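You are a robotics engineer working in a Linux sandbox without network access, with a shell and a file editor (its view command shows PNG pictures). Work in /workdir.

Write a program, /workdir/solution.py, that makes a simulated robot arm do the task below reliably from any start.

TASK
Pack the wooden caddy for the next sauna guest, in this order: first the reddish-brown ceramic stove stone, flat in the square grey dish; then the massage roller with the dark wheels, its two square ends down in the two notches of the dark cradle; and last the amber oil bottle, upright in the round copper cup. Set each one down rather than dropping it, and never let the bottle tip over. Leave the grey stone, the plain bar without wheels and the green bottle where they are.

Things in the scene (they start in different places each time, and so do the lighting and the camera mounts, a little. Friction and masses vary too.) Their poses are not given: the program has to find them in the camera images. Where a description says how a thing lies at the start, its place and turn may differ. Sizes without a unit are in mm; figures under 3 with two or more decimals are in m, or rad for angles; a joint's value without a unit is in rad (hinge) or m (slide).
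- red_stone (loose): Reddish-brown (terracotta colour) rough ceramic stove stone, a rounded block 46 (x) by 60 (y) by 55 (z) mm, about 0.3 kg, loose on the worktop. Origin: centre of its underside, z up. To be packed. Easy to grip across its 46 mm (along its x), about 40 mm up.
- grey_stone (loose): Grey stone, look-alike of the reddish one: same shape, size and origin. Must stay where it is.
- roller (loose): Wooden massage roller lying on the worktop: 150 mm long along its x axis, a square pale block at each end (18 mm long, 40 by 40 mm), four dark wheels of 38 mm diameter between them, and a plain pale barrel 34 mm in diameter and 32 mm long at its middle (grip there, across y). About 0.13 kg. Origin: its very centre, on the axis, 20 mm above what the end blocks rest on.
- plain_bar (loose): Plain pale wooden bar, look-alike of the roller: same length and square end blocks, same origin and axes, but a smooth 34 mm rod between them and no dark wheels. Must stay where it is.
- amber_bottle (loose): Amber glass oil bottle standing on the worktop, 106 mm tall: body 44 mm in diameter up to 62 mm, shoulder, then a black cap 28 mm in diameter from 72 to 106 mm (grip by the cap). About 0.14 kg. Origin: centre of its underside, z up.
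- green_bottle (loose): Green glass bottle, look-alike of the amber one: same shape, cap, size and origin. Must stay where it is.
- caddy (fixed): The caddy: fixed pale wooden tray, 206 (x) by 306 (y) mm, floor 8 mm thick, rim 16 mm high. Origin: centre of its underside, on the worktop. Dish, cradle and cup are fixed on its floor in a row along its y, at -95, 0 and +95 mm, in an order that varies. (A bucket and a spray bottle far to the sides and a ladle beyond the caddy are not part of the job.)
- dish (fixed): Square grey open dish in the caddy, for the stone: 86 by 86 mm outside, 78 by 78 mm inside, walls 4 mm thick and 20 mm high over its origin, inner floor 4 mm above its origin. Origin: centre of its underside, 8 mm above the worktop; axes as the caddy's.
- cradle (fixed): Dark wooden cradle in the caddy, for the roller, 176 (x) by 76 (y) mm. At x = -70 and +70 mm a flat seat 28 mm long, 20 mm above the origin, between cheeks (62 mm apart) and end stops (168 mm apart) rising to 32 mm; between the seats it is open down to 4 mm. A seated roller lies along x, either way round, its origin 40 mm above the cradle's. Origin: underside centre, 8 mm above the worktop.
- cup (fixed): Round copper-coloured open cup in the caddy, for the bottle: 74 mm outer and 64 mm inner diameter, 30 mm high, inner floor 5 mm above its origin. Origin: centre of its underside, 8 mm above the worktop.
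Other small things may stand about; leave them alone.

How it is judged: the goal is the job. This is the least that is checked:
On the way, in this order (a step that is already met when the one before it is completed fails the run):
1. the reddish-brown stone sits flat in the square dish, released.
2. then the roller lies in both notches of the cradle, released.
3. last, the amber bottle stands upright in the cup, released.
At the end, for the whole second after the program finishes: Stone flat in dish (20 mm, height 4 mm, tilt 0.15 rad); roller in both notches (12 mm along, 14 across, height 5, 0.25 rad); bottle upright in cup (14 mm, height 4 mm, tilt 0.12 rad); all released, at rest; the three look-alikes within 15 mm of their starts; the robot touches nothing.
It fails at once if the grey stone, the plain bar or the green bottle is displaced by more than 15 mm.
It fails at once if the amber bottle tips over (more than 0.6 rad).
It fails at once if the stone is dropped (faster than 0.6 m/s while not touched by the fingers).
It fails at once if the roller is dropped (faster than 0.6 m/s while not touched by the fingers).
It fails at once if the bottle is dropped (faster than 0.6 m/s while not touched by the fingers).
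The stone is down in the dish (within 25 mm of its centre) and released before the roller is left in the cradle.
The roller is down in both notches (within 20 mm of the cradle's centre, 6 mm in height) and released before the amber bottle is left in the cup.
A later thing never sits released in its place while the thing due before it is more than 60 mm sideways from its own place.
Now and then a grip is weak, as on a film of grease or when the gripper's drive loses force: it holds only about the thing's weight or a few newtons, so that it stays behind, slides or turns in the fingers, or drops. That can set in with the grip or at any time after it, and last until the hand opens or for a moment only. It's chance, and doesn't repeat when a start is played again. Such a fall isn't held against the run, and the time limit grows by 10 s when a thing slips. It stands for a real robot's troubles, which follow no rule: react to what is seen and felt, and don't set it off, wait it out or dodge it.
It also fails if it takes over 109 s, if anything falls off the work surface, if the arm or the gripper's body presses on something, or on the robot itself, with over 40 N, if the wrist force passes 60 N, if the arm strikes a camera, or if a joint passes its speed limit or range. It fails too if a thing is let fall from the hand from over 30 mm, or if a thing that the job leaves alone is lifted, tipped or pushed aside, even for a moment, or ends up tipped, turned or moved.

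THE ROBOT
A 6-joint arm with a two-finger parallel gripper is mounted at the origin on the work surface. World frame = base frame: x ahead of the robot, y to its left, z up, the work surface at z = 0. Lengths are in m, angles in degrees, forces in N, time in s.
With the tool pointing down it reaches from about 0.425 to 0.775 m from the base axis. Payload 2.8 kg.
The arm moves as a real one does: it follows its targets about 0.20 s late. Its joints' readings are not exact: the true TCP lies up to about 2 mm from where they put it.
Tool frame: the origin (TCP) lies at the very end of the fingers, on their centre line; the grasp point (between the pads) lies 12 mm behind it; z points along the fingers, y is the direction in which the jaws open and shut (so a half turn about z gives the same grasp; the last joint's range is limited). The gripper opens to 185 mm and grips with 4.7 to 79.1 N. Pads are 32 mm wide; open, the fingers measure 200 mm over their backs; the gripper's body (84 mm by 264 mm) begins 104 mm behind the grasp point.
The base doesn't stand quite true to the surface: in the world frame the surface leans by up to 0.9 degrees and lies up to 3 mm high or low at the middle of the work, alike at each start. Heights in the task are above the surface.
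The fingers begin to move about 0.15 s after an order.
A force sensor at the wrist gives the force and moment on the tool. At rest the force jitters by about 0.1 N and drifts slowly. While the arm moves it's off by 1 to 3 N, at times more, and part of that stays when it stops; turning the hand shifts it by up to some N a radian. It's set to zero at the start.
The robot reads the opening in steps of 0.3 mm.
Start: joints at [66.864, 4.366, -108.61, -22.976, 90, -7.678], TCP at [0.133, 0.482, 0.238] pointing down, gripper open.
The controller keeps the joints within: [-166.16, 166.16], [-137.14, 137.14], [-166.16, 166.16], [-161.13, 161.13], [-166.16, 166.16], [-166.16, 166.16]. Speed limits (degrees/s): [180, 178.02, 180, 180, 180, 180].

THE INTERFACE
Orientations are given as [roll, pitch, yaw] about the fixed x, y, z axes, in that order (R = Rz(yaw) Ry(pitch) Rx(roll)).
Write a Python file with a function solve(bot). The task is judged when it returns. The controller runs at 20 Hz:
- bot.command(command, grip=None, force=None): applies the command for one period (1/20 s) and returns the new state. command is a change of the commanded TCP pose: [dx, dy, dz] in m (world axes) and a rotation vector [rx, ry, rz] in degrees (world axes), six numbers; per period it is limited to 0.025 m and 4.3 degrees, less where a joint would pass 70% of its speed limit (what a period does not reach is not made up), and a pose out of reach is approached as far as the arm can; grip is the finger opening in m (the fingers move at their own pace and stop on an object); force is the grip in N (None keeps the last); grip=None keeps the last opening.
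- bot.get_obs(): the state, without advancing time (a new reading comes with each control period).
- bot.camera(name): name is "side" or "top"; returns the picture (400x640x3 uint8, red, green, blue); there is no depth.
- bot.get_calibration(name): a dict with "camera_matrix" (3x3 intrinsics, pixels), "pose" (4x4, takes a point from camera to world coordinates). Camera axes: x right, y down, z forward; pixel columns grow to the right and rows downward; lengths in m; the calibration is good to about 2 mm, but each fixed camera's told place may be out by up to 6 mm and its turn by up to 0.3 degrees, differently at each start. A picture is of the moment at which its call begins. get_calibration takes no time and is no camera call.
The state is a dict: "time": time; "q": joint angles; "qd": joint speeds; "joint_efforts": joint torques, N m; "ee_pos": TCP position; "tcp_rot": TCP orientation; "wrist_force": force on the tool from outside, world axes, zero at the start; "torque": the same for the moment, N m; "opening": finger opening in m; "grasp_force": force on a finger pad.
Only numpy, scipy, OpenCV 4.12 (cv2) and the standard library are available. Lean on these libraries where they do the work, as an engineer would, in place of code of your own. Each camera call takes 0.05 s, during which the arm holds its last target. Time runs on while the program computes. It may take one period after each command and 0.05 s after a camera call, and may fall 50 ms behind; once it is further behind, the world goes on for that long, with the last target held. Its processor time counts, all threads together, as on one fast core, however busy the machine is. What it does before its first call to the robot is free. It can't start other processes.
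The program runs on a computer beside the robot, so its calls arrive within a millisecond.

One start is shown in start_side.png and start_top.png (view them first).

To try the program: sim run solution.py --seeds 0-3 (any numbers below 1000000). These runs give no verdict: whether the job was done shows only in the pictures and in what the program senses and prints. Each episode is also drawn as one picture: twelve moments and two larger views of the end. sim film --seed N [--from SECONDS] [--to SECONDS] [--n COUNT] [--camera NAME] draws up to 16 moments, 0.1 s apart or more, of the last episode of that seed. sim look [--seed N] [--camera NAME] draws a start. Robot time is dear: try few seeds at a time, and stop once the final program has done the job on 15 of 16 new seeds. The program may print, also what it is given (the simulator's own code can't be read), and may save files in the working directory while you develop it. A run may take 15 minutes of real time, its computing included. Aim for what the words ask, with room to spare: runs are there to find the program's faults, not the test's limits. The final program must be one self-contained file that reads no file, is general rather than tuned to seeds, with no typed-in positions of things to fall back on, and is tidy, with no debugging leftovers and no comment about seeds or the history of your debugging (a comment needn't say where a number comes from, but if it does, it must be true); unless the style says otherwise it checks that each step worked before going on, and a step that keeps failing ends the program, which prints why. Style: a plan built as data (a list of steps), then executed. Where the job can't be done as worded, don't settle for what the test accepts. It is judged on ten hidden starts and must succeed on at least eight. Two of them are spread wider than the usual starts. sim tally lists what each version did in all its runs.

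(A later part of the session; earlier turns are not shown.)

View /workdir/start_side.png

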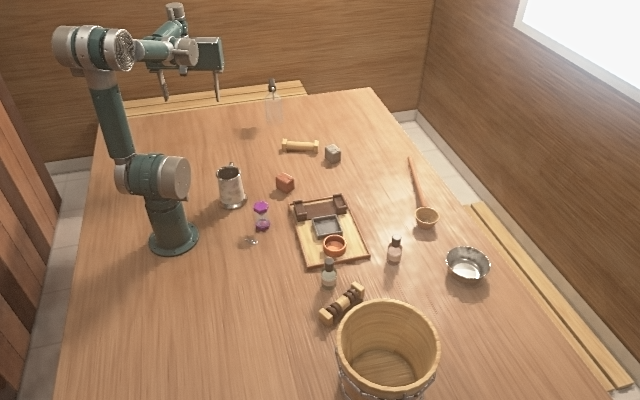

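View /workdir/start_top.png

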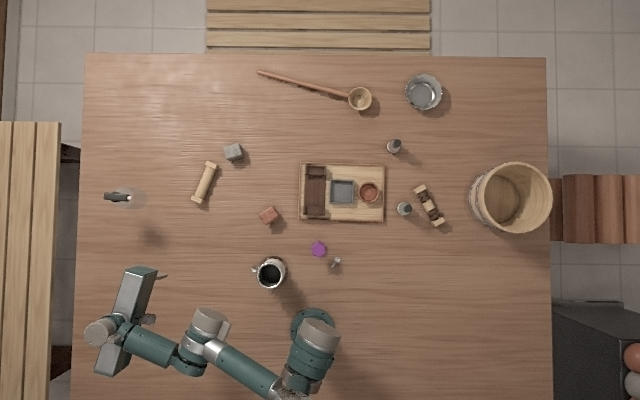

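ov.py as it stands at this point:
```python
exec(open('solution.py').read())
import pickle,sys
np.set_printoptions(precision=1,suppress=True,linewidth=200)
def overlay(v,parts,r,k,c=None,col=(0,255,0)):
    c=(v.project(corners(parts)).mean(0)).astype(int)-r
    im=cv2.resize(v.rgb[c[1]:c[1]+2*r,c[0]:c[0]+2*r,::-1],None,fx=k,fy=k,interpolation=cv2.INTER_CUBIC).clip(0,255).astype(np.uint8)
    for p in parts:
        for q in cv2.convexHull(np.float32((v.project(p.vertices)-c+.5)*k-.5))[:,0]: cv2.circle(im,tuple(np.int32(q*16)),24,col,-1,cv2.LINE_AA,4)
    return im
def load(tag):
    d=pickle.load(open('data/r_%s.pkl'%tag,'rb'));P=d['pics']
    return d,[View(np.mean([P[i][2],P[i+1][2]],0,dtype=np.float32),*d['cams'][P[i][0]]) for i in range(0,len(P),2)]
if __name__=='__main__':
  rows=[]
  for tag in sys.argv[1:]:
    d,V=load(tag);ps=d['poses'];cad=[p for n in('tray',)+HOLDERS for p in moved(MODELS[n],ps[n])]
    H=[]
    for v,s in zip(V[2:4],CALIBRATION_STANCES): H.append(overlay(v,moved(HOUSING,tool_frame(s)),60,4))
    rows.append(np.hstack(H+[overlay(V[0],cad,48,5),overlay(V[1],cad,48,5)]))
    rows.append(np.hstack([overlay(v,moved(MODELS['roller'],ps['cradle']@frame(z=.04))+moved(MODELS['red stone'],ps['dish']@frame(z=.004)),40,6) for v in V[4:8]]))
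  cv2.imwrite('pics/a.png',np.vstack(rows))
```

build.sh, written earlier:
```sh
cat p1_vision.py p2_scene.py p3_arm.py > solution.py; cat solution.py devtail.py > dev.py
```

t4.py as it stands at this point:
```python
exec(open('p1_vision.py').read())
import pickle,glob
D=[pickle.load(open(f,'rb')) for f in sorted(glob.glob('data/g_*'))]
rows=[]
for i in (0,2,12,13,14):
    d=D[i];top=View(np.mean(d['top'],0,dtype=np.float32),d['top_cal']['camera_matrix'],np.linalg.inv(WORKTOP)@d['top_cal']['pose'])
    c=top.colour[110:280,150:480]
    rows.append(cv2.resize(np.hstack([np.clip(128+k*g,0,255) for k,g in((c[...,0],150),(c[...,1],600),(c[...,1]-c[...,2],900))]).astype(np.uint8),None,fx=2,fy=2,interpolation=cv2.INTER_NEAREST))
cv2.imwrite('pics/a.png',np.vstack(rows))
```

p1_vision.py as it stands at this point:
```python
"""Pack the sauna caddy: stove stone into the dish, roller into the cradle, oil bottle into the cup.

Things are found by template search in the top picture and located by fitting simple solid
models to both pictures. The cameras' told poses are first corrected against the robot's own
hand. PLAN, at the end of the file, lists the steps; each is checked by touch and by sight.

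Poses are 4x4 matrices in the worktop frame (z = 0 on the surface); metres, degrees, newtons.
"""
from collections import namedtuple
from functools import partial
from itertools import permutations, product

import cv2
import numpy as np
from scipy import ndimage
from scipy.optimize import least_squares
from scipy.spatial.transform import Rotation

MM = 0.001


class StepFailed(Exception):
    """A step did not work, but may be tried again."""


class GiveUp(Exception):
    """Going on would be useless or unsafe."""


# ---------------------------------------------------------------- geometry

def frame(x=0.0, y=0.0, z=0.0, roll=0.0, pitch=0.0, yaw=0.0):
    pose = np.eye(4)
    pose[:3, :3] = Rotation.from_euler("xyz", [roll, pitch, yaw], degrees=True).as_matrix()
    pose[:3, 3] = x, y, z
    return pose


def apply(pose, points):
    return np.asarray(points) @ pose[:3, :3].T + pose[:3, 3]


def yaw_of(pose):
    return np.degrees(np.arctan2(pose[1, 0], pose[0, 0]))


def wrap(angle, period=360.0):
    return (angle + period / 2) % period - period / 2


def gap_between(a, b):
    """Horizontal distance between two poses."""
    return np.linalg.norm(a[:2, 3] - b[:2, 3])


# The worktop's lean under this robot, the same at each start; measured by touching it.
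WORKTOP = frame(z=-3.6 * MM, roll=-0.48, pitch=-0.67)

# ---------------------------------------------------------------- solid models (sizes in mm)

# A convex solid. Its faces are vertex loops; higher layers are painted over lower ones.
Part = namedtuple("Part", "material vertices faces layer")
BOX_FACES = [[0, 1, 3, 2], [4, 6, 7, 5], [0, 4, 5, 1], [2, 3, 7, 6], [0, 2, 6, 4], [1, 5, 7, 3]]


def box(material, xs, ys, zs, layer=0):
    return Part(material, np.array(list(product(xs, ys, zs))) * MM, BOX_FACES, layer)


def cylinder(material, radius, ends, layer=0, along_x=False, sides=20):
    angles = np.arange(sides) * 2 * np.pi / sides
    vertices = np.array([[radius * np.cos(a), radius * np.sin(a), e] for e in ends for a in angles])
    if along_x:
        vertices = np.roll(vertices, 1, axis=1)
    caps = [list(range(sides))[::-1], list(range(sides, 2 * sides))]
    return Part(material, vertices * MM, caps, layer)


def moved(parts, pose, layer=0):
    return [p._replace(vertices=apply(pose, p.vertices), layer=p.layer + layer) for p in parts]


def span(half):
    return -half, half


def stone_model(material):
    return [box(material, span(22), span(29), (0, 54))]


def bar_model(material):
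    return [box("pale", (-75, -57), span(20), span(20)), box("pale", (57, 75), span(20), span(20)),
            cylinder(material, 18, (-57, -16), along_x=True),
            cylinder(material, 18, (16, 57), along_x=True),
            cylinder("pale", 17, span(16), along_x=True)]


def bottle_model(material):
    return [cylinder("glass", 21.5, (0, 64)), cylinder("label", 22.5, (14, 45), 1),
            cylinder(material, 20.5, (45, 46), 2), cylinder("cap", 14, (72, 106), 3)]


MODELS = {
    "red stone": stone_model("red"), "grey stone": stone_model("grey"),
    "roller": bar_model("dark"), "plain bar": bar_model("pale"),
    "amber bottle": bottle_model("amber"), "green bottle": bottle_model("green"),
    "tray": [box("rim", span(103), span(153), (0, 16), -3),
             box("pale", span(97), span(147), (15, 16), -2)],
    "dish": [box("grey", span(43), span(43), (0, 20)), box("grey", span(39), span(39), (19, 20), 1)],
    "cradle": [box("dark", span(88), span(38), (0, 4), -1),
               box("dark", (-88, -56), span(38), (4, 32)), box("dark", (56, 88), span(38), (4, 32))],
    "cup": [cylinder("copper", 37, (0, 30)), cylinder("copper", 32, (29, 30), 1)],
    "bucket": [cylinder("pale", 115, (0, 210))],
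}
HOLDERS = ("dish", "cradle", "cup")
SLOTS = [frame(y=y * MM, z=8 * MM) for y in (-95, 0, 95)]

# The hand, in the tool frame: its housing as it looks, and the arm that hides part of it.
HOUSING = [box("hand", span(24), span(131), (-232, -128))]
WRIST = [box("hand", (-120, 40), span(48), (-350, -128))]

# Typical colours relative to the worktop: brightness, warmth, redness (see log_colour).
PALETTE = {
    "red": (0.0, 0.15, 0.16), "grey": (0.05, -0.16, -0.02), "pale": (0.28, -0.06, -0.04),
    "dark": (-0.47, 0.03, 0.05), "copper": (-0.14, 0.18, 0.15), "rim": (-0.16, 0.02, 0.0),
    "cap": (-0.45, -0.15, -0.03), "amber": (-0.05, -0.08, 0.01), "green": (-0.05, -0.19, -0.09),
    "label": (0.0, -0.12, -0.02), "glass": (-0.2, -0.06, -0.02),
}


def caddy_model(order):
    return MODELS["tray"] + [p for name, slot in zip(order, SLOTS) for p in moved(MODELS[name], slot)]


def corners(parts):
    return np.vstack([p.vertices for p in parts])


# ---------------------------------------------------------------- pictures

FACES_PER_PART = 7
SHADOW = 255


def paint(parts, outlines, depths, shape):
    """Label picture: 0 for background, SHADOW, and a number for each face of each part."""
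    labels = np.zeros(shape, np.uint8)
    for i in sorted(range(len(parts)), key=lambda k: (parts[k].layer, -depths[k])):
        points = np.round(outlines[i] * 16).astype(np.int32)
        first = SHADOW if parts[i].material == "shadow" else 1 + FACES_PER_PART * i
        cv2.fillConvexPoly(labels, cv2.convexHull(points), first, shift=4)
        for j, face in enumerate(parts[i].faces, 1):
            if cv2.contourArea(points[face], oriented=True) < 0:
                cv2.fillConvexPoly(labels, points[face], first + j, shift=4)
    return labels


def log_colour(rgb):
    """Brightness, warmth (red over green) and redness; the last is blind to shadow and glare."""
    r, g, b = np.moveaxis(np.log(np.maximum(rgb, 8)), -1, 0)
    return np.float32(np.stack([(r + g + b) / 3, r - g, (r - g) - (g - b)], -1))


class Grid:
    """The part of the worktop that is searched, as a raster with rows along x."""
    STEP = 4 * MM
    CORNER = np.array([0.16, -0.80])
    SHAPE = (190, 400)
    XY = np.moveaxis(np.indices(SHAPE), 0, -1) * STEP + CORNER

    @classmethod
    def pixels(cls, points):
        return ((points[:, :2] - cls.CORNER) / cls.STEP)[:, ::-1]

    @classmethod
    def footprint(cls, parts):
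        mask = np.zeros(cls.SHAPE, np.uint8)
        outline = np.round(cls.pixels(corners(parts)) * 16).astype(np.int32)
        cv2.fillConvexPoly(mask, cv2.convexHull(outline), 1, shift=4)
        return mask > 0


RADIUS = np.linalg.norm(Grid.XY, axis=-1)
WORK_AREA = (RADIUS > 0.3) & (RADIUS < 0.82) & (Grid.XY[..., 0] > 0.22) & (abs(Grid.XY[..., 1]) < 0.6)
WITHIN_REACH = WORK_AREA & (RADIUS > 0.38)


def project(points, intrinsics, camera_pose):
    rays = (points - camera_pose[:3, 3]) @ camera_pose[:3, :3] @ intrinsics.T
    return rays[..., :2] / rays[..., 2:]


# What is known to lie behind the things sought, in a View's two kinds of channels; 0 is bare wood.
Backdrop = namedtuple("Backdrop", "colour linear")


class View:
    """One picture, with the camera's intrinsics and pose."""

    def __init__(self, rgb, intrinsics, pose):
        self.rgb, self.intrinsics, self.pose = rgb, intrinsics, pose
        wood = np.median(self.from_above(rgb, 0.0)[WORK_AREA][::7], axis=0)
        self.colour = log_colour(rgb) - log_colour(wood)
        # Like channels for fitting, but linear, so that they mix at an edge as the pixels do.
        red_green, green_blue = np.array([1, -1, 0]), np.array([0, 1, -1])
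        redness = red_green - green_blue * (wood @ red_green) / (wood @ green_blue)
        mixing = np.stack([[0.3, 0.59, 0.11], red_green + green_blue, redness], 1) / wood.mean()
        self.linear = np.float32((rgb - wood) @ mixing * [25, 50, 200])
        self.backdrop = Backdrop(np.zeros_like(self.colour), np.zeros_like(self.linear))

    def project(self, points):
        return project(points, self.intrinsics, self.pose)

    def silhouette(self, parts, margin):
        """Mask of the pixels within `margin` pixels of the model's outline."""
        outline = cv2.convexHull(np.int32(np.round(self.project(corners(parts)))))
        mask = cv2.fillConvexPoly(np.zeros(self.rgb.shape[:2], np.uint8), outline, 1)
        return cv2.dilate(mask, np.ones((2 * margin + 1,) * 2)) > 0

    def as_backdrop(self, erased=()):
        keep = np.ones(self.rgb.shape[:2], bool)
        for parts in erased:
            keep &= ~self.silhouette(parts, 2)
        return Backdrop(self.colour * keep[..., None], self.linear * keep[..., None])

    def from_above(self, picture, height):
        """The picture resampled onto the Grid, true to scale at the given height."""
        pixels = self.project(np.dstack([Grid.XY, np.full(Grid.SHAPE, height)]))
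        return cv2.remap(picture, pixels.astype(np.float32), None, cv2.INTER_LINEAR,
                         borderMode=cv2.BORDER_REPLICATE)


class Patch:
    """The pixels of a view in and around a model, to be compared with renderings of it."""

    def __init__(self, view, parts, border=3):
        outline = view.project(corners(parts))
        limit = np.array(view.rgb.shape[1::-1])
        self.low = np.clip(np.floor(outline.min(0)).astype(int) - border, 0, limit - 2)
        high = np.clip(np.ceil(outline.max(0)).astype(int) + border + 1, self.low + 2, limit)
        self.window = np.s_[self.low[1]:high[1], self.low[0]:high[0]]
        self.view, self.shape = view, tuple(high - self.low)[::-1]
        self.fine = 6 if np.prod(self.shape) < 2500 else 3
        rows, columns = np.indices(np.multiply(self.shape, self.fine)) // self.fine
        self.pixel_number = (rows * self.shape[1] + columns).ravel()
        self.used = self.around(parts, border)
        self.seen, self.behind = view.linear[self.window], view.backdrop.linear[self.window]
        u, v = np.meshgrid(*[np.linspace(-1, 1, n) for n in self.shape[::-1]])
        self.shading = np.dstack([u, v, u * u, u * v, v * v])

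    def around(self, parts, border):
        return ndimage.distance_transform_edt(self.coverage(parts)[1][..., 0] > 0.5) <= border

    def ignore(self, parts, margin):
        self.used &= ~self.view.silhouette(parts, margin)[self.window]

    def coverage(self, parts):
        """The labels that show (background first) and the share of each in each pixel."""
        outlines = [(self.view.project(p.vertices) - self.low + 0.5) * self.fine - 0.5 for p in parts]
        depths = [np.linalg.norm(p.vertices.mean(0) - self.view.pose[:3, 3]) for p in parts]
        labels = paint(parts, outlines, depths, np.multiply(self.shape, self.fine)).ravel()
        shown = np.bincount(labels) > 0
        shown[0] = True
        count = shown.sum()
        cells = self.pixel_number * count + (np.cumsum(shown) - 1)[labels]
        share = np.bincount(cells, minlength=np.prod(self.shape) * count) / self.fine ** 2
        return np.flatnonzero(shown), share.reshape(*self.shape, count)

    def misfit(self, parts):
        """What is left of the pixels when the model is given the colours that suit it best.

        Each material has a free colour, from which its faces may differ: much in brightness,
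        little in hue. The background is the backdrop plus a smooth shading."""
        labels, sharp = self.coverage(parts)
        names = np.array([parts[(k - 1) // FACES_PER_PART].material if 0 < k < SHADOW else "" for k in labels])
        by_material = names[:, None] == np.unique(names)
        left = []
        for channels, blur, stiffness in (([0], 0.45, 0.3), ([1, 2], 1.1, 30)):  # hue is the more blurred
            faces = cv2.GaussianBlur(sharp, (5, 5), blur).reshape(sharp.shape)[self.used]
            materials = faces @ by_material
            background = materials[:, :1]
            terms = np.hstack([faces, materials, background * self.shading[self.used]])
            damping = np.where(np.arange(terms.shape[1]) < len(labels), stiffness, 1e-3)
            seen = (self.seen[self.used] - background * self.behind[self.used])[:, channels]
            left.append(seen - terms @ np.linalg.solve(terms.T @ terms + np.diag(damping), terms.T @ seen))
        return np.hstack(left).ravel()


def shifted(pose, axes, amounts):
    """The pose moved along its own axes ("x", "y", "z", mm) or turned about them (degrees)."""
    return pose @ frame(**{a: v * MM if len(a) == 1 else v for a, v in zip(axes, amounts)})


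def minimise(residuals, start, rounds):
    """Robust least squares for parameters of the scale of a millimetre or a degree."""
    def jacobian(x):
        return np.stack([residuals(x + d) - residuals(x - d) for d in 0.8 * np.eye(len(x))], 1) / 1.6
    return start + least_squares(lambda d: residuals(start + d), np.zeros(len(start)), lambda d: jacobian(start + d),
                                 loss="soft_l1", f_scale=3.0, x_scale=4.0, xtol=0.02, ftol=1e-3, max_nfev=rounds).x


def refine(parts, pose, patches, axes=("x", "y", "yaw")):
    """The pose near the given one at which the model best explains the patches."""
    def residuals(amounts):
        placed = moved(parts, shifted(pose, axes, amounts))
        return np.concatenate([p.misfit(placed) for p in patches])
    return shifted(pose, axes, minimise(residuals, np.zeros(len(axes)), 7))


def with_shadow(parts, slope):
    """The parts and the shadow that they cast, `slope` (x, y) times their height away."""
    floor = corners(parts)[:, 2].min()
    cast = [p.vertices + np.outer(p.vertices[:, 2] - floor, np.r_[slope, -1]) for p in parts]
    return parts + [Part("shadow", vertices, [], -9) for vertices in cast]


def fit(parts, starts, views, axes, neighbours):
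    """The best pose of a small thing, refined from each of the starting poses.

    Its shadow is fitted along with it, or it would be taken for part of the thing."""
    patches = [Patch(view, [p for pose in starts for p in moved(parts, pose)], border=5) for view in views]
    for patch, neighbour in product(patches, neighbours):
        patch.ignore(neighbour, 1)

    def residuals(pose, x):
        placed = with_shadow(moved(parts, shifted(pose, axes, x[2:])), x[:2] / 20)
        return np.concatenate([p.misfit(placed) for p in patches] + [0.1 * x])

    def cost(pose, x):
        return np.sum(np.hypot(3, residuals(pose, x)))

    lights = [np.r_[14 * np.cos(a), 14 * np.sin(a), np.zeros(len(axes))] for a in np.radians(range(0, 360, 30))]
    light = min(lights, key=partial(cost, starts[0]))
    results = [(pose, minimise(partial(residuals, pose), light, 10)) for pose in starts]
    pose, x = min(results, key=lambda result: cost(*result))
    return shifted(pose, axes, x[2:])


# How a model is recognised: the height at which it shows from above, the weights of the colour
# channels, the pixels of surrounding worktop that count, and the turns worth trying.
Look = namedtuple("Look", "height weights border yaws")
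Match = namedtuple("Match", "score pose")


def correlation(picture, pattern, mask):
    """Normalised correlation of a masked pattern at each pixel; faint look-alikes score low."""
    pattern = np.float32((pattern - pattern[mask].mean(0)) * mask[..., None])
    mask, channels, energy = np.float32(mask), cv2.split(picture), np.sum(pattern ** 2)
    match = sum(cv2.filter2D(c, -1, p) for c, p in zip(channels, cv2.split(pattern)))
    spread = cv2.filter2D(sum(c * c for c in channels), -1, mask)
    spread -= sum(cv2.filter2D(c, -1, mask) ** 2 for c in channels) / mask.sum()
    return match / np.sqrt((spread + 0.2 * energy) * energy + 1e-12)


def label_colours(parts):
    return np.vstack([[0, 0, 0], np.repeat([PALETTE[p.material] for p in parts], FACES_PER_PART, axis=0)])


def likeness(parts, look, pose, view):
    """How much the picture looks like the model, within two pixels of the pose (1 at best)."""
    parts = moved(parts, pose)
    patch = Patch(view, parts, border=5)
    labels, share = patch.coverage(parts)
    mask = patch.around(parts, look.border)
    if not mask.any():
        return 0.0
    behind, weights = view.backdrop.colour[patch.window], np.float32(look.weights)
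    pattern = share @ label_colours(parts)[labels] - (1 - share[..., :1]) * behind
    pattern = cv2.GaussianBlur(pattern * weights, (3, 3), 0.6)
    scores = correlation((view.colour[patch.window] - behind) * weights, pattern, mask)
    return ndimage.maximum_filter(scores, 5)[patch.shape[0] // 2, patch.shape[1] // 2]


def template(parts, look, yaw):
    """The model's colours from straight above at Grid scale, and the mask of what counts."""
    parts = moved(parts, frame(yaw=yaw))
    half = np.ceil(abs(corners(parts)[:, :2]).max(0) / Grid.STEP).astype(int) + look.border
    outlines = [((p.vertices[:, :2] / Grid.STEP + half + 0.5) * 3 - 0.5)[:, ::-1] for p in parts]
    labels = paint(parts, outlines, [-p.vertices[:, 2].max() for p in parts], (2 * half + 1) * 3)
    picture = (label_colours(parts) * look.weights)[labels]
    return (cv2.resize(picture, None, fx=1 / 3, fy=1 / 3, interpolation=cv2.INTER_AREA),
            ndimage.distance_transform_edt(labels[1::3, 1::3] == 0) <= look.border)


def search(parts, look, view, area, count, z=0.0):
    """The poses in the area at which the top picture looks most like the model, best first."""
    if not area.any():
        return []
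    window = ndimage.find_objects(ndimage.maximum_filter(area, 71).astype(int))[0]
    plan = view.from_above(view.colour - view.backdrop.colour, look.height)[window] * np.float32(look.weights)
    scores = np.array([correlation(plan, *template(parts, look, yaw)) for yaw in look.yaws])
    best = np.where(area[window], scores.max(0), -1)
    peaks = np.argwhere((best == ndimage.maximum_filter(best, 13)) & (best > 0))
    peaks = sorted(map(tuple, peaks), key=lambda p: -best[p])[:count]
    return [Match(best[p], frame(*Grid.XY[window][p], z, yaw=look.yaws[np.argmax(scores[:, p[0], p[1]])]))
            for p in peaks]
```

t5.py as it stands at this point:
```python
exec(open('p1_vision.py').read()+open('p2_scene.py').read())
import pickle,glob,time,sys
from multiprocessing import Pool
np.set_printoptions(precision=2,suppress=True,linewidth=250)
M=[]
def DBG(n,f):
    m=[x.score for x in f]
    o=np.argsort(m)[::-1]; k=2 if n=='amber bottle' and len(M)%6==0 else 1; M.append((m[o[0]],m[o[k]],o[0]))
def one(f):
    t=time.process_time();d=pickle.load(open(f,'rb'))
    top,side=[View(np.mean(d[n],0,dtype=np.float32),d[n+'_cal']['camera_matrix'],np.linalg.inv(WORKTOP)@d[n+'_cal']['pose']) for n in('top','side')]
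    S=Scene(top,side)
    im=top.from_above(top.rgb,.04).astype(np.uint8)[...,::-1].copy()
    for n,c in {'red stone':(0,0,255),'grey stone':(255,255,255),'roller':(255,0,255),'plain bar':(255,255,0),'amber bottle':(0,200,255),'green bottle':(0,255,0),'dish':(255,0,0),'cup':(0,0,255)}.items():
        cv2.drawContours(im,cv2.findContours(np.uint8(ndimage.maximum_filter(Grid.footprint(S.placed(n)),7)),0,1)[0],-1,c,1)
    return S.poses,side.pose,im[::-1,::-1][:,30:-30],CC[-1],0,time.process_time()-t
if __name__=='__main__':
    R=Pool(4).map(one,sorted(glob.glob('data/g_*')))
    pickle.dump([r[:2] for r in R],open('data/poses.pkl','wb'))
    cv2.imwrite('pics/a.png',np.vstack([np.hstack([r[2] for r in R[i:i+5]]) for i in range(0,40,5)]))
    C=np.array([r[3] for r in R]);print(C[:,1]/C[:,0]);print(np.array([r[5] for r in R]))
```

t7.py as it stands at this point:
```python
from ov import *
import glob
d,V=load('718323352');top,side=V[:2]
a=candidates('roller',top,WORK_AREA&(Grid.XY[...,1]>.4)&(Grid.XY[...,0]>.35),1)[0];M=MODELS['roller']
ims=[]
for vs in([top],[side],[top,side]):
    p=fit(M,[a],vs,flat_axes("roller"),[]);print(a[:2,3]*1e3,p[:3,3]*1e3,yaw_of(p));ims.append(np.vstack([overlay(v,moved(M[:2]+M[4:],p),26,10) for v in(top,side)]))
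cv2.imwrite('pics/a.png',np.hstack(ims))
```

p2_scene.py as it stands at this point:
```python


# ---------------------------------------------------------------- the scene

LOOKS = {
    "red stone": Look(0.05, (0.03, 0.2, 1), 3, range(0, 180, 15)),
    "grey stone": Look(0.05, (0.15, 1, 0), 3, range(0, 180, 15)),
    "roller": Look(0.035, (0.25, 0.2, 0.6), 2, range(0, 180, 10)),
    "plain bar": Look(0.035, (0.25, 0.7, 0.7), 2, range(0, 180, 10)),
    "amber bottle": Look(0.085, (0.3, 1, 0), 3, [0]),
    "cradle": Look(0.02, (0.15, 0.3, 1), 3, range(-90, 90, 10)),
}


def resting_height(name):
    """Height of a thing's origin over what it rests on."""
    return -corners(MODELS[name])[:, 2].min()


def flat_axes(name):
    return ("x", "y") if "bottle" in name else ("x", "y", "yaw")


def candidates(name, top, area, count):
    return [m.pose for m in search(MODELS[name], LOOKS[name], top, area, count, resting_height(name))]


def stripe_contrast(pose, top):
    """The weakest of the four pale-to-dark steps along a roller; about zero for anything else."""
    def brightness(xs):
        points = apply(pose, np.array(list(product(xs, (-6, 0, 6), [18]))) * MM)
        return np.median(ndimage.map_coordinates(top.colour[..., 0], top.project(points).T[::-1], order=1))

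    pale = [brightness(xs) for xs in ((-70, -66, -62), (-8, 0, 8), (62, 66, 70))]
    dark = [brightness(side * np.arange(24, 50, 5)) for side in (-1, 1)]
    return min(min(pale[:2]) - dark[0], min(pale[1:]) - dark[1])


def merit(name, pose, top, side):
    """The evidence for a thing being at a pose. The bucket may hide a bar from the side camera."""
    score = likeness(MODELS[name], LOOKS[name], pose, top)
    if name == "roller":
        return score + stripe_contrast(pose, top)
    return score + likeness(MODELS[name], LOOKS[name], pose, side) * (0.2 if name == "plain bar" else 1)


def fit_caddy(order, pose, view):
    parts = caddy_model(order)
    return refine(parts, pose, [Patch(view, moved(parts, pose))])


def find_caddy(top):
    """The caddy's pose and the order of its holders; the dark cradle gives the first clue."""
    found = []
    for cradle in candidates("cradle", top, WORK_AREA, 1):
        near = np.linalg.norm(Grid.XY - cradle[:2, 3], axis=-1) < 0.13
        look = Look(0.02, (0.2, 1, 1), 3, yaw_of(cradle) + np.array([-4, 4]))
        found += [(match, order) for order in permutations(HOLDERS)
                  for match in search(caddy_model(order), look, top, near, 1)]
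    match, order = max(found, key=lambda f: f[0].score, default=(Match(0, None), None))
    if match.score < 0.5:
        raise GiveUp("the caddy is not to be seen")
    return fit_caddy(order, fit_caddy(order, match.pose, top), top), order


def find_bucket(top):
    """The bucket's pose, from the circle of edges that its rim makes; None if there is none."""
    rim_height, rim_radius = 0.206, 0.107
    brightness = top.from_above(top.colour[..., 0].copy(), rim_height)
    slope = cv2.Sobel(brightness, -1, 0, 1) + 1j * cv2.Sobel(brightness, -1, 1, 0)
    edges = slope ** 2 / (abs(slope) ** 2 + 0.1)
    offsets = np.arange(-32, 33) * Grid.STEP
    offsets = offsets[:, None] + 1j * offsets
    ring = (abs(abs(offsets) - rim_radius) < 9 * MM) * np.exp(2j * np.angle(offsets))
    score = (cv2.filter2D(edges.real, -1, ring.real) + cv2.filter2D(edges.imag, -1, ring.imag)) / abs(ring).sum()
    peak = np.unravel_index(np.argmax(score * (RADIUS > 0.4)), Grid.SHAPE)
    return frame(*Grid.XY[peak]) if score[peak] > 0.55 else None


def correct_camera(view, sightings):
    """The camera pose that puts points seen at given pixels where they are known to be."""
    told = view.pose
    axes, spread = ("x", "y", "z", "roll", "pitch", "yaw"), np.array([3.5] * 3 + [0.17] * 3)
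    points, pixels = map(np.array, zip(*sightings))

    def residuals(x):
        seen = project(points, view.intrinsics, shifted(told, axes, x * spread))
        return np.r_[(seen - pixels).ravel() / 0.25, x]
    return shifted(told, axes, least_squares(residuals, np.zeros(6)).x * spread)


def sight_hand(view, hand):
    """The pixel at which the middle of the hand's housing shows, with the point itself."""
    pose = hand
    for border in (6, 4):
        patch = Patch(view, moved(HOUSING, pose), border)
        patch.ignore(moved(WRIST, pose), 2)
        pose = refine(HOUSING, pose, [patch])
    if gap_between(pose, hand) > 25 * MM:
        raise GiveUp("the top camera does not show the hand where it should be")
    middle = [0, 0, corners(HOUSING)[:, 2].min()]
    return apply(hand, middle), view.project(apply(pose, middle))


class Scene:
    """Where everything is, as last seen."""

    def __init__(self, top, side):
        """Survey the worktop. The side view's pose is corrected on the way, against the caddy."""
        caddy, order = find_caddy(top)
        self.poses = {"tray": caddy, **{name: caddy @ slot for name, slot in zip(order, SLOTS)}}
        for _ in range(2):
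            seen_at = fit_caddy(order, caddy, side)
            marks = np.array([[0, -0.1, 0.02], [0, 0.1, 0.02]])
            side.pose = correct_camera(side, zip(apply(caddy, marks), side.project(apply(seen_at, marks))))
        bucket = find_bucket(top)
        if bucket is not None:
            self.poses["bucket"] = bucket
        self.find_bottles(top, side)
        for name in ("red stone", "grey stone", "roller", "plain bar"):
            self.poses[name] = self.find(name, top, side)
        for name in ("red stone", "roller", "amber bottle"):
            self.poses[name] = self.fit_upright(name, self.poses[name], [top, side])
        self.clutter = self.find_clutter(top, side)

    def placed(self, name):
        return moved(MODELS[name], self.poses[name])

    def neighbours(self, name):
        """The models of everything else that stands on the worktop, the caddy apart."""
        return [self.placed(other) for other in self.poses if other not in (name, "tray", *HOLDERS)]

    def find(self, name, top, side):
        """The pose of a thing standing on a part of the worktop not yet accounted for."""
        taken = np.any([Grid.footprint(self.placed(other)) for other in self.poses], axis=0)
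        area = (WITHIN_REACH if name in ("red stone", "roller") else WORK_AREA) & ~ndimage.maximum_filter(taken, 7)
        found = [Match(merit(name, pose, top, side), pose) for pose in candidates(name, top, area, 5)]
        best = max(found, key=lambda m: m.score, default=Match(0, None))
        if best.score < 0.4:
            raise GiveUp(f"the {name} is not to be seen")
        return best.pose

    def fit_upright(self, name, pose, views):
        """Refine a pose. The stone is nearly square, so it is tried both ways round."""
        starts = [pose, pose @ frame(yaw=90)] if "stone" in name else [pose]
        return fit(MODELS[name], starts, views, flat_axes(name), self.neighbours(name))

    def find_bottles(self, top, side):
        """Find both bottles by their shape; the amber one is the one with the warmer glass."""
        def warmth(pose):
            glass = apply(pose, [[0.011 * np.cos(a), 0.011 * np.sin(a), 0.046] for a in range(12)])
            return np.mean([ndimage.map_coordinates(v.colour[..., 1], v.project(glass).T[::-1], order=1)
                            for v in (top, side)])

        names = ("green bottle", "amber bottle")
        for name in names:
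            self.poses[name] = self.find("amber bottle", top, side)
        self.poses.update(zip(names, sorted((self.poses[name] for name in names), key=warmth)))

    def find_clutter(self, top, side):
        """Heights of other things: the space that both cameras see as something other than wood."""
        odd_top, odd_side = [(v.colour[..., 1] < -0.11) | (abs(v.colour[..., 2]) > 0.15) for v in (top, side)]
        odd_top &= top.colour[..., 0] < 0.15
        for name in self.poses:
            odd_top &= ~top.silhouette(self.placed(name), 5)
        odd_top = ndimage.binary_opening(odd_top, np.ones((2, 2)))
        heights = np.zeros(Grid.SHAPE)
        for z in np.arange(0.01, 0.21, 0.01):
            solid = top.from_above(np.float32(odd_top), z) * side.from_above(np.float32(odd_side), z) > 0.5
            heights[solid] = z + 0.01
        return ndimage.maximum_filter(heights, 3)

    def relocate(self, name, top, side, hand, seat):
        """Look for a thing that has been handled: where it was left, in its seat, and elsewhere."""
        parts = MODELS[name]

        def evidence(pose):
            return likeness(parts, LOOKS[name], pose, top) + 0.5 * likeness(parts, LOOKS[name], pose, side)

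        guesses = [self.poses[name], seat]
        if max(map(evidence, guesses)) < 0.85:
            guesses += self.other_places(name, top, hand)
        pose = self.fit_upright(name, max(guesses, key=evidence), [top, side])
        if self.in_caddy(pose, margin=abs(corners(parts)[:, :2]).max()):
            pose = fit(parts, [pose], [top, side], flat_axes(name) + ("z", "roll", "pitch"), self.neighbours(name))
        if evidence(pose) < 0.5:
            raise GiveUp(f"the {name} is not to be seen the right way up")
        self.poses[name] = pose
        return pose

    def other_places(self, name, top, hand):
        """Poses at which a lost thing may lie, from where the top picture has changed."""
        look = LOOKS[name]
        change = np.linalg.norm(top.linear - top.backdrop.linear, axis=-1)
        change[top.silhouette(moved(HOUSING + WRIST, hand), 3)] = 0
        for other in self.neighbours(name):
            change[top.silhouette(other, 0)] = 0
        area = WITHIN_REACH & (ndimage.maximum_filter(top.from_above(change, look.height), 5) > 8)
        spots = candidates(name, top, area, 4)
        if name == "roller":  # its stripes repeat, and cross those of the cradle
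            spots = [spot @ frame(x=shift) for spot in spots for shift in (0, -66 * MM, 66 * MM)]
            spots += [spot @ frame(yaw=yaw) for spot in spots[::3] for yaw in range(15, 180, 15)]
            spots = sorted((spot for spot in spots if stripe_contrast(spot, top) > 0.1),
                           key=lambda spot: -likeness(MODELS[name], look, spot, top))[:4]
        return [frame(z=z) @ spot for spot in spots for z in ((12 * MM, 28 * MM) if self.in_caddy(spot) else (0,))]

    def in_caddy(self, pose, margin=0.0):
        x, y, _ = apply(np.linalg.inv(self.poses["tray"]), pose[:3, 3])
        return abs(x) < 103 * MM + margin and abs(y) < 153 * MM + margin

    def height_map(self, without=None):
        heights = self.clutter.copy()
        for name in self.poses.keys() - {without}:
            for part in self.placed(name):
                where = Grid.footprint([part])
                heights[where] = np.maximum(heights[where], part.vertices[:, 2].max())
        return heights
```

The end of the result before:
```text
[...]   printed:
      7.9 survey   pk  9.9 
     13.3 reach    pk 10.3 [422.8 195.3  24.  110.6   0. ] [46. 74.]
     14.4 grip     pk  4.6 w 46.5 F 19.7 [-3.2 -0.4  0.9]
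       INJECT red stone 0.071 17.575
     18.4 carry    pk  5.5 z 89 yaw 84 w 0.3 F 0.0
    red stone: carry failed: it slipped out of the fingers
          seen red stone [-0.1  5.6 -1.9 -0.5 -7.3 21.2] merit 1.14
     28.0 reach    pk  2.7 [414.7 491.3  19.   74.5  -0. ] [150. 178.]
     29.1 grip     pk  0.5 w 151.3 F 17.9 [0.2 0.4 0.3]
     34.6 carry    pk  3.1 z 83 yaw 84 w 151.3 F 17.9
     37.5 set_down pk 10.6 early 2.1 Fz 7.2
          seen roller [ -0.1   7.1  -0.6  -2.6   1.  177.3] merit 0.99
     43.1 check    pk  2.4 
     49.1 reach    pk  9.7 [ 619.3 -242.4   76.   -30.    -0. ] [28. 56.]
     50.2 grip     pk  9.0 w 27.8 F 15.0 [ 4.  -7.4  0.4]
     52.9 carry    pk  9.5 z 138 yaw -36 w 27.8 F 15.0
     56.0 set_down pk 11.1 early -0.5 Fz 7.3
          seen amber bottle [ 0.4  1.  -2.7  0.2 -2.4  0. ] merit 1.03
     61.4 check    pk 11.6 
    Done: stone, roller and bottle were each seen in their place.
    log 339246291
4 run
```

```bash
cd /workdir; python3 - <<'E'
s=open('p1_vision.py').read()
a=s.index("        for channels, blur, stiffness");b=s.index("def shifted")
s=s[:a]+'''        for channel, (blur, face_damping, shadow_damping) in enumerate(CHANNELS):
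            faces = cv2.GaussianBlur(sharp, (5, 5), blur).reshape(sharp.shape)[self.used]
            materials = faces @ by_material
            background = materials[:, :1]
            terms = np.hstack([faces, materials, background * self.shading[self.used]])
            damping = np.full(terms.shape[1], 1e-3)
            damping[:len(labels)] = np.where(labels == SHADOW, shadow_damping, face_damping)
            seen = self.seen[self.used, channel] - background[:, 0] * self.behind[self.used, channel]
            left.append(seen - terms @ np.linalg.solve(terms.T @ terms + np.diag(damping), terms.T @ seen))
        return np.concatenate(left)


'''+s[b:]
s=s.replace("class Patch:",'''# For brightness, warmth and redness: the cameras' blur in pixels, and how firmly a face is held
# to the colour of its material and a shadow to that of the background.
CHANNELS = ((0.45, 0.3, 0.01), (1.1, 10, 0.01), (1.1, 30, 1000))


class Patch:''').replace('''its faces may differ: much in brightness,
        little in hue. The background is the backdrop plus a smooth shading."""''','''its faces may differ somewhat. The background
        is the backdrop plus a smooth shading."""''')
open('p1_vision.py','w').write(s)
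E
sh build.sh; python3 t7.py
cat > t11.py <<'E'
from ov import *
import glob
np.set_printoptions(precision=2,suppress=True,linewidth=250)
P=pickle.load(open('data/poses.pkl','rb'));F=sorted(glob.glob('data/g_*'));ims=[]
def find_light(top,things):
    def darkness(slope):
        pts=np.array([np.r_[p[:2,3]+slope*(h+d),0] for p,h in things for d in(-.025,-.005)])
        out=np.array([np.r_[p[:2,3]+slope*h+.035*slope/np.linalg.norm(slope),0] for p,h in things])
        f=lambda q:ndimage.map_coordinates(top.colour[...,0],top.project(q).T[::-1],order=1).mean()
        return f(pts)-f(out)
    S=[k*np.array([np.cos(a),np.sin(a)]) for k in np.arange(.4,1.5,.1) for a in np.radians(range(0,360,6))]
    s=min(S,key=darkness);return s,darkness(s)
for i in range(0,40,2):
    d=pickle.load(open(F[i],'rb'));poses,sp=P[i]
    top=View(np.mean(d['top'][:2],0,dtype=np.float32),d['top_cal']['camera_matrix'],np.linalg.inv(WORKTOP)@d['top_cal']['pose'])
    s,k=find_light(top,[(poses[n],.1) for n in('amber bottle','green bottle')]+[(poses[n],.055) for n in('red stone','grey stone')])
    print(i,s,round(k,2))
    M=moved(MODELS['roller'],poses['roller']);sh=with_shadow(M,s)[5:7]
    ims.append(overlay(top,sh,36,5))
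cv2.imwrite('pics/a.png',np.vstack([np.hstack(ims[i:i+5]) for i in range(0,20,5)]))
E
python3 t11.py
```

View /workdir/pics/a.png

```text
[412. 484.] [414.2 490.9  20. ] 164.43077574807393
[412. 484.] [415.6 483.7  20. ] 164.78429418199707
[412. 484.] [415.4 492.7  20. ] 163.72066683189217
0 [ 0.53 -0.73] -0.27
2 [-0.37 -1.14] -0.32
4 [0.9 0. ] -0.31
6 [-0.87 -0.97] -0.22
8 [0.12 0.38] -0.33
10 [ 1.13 -0.82] -0.25
12 [-0.3   0.52] -0.38
14 [-0.6   0.67] -0.44
16 [-0.21  0.98] -0.44
18 [-0.14  1.29] -0.29
20 [-0.87 -0.97] -0.45
22 [-0.29  1.37] -0.43
24 [-0.39  0.08] -0.42
26 [-0.82 -0.37] -0.38
28 [-0.91 -0.41] -0.37
30 [ 0.78 -0.17] -0.27
32 [ 0.67 -0.74] -0.31
34 [1.37 0.29] -0.19
36 [0.87 0.5 ] -0.39
38 [-0.9  0. ] -0.33
```

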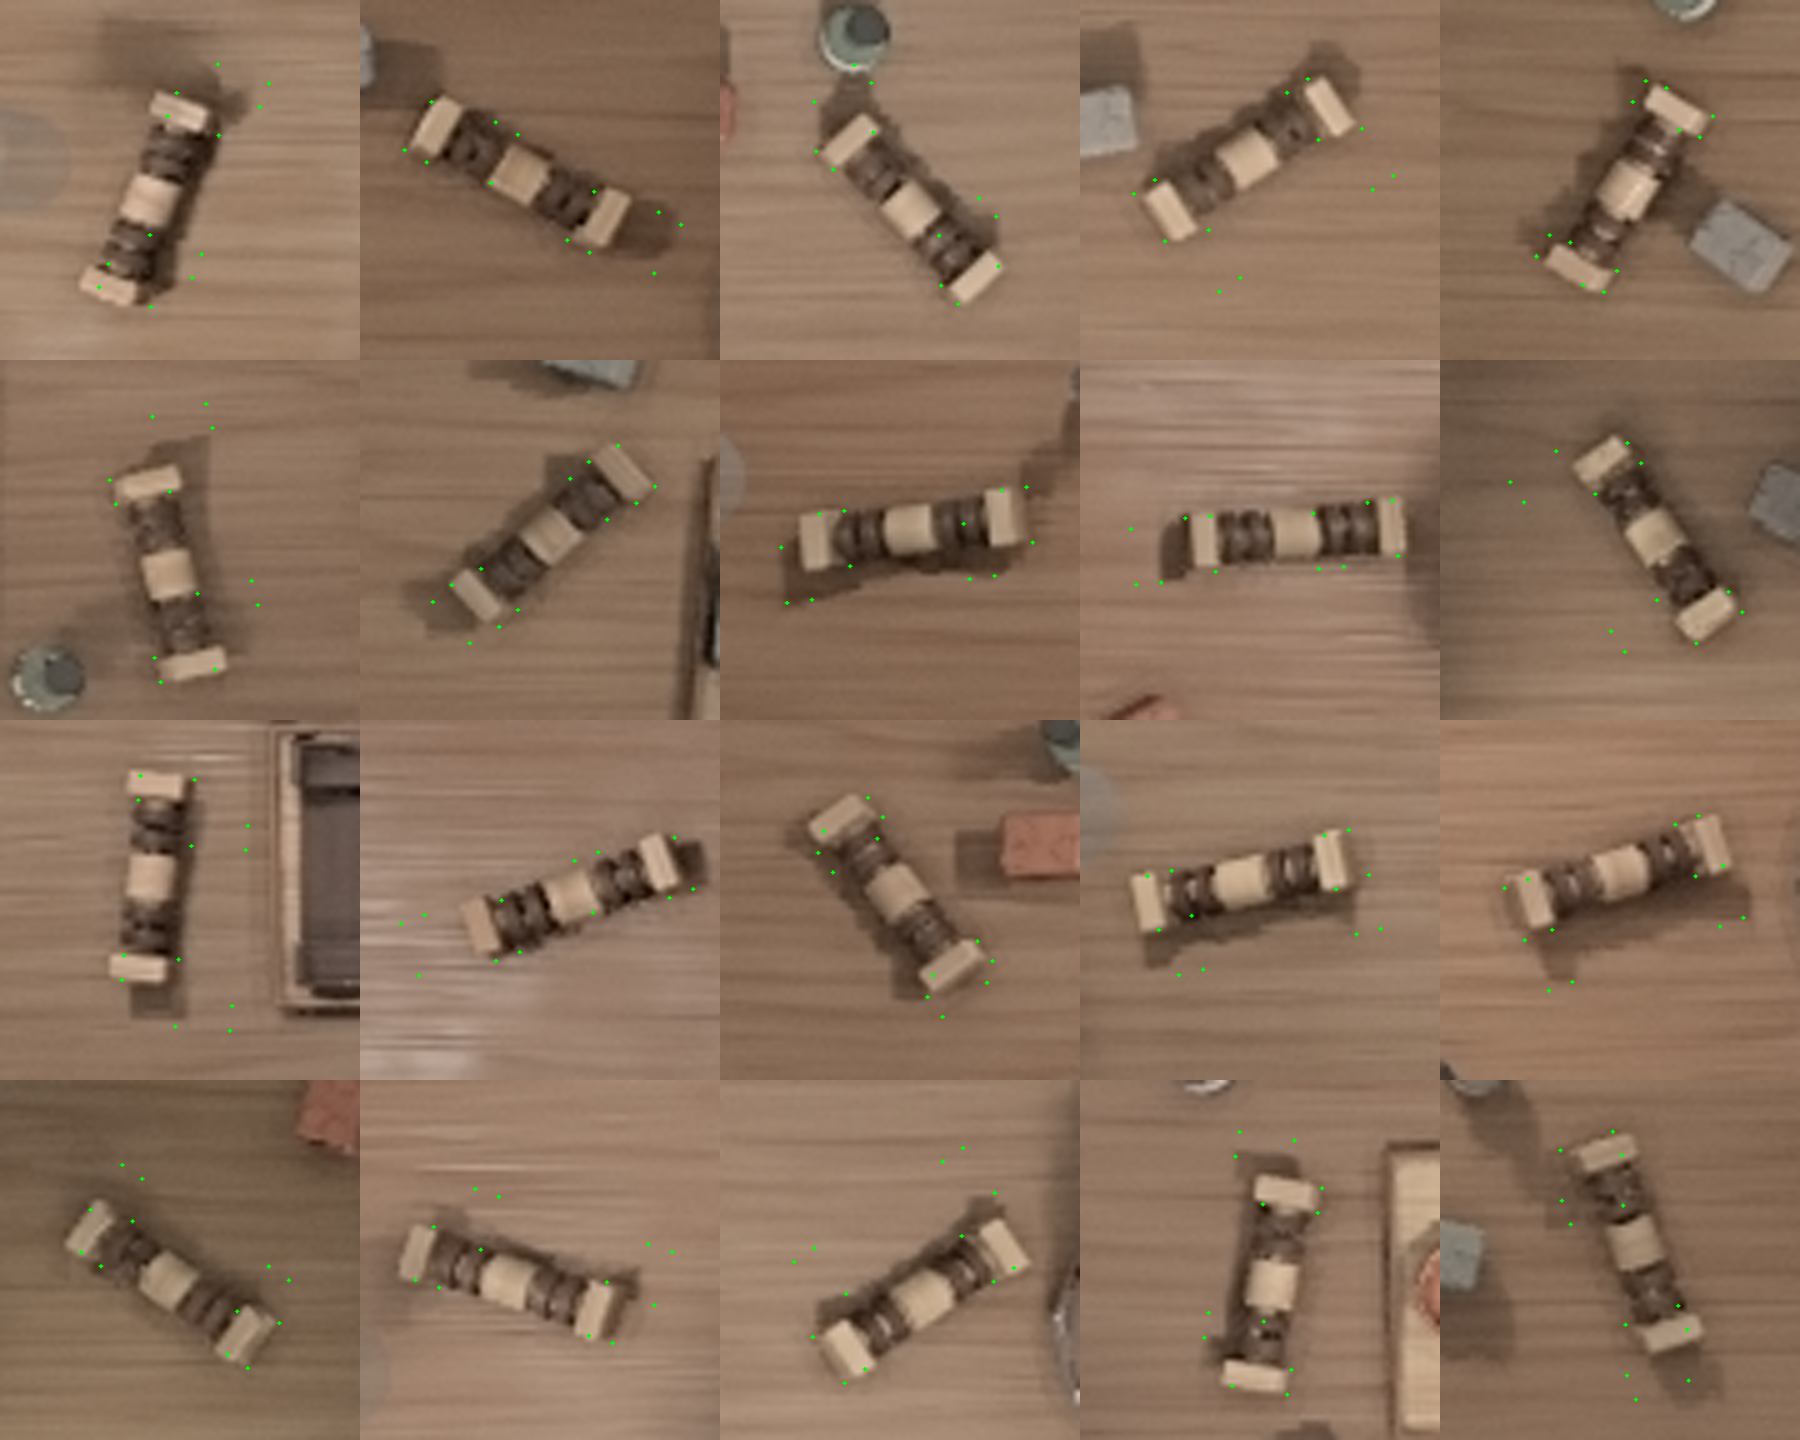

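```bash
cd /workdir; python3 - <<'E'
s=open('p1_vision.py').read()
s=s.replace('''    light = min(lights, key=partial(cost, starts[0]))
    results = [(pose, minimise(partial(residuals, pose), light, 10)) for pose in starts]
''','''    results = [(pose, minimise(partial(residuals, pose), min(lights, key=partial(cost, pose)), 10))
               for pose in starts]
''').replace("range(0, 360, 30))]\n    results","range(0, 360, 45))]\n    results")
open('p1_vision.py','w').write(s)
s=open('p2_scene.py').read()
s=s.replace('''        """Refine a pose. The stone is nearly square, so it is tried both ways round."""
        starts = [pose, pose @ frame(yaw=90)] if "stone" in name else [pose]
''','''        starts = [pose @ change for change in FIT_STARTS[name]]
''').replace("\n\ndef resting_height",'''# The stone is nearly square, so it is tried both ways round; the roller's wheels merge with its
# shadow, so it is approached from both sides.
FIT_STARTS = {
    "red stone": [frame(), frame(yaw=90)],
    "roller": [frame(y=-6 * MM), frame(y=6 * MM)],
    "amber bottle": [frame()],
}


def resting_height''').replace('for name in ("red stone", "roller", "amber bottle"):','for name in FIT_STARTS:')
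open('p2_scene.py','w').write(s)
E
sh build.sh; sed -i 's/fit(M,\[a\]/fit(M,[a@c for c in FIT_STARTS["roller"]]/' t7.py; python3 t7.py
cat > t12.py <<'E'
from ov import *
import glob
from multiprocessing import Pool
P=pickle.load(open('data/poses.pkl','rb'));F=sorted(glob.glob('data/g_*'))
def one(i):
    d=pickle.load(open(F[i],'rb'));poses,sp=P[i];n='roller'
    top=View(np.mean(d['top'][:2],0,dtype=np.float32),d['top_cal']['camera_matrix'],np.linalg.inv(WORKTOP)@d['top_cal']['pose'])
    side=View(np.mean(d['side'][:2],0,dtype=np.float32),d['side_cal']['camera_matrix'],sp)
    S=Scene.__new__(Scene);S.poses=poses
    p=S.fit_upright(n,candidates(n,top,np.linalg.norm(Grid.XY-poses[n][:2,3],axis=-1)<.03,1)[0],[top,side])
    g=np.stack(np.meshgrid(np.arange(-90,90,.5),np.arange(-40,40,.5),[20]),-1)[:,:,0]*MM
    im=cv2.remap(top.rgb,np.float32(top.project(apply(p,g))),None,cv2.INTER_CUBIC).clip(0,255).astype(np.uint8)[...,::-1].copy()
    for x in(30,294): cv2.rectangle(im,(x,40),(x+36,120),(0,255,0))
    return im
if __name__=='__main__':
    R=Pool(4).map(one,range(40));cv2.imwrite('pics/a.png',np.vstack([np.hstack(R[i:i+5]) for i in range(0,40,5)]))
E
OPENBLAS_NUM_THREADS=1 OPENCV_FOR_THREADS_NUM=1 python3 t12.py
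```

View /workdir/pics/a.png

```text
[412. 484.] [417.6 499.3  20. ] 160.28147293012213
[412. 484.] [418.1 492.5  20. ] 162.40401176342084
[412. 484.] [417.9 498.1  20. ] 160.37012632805414
```

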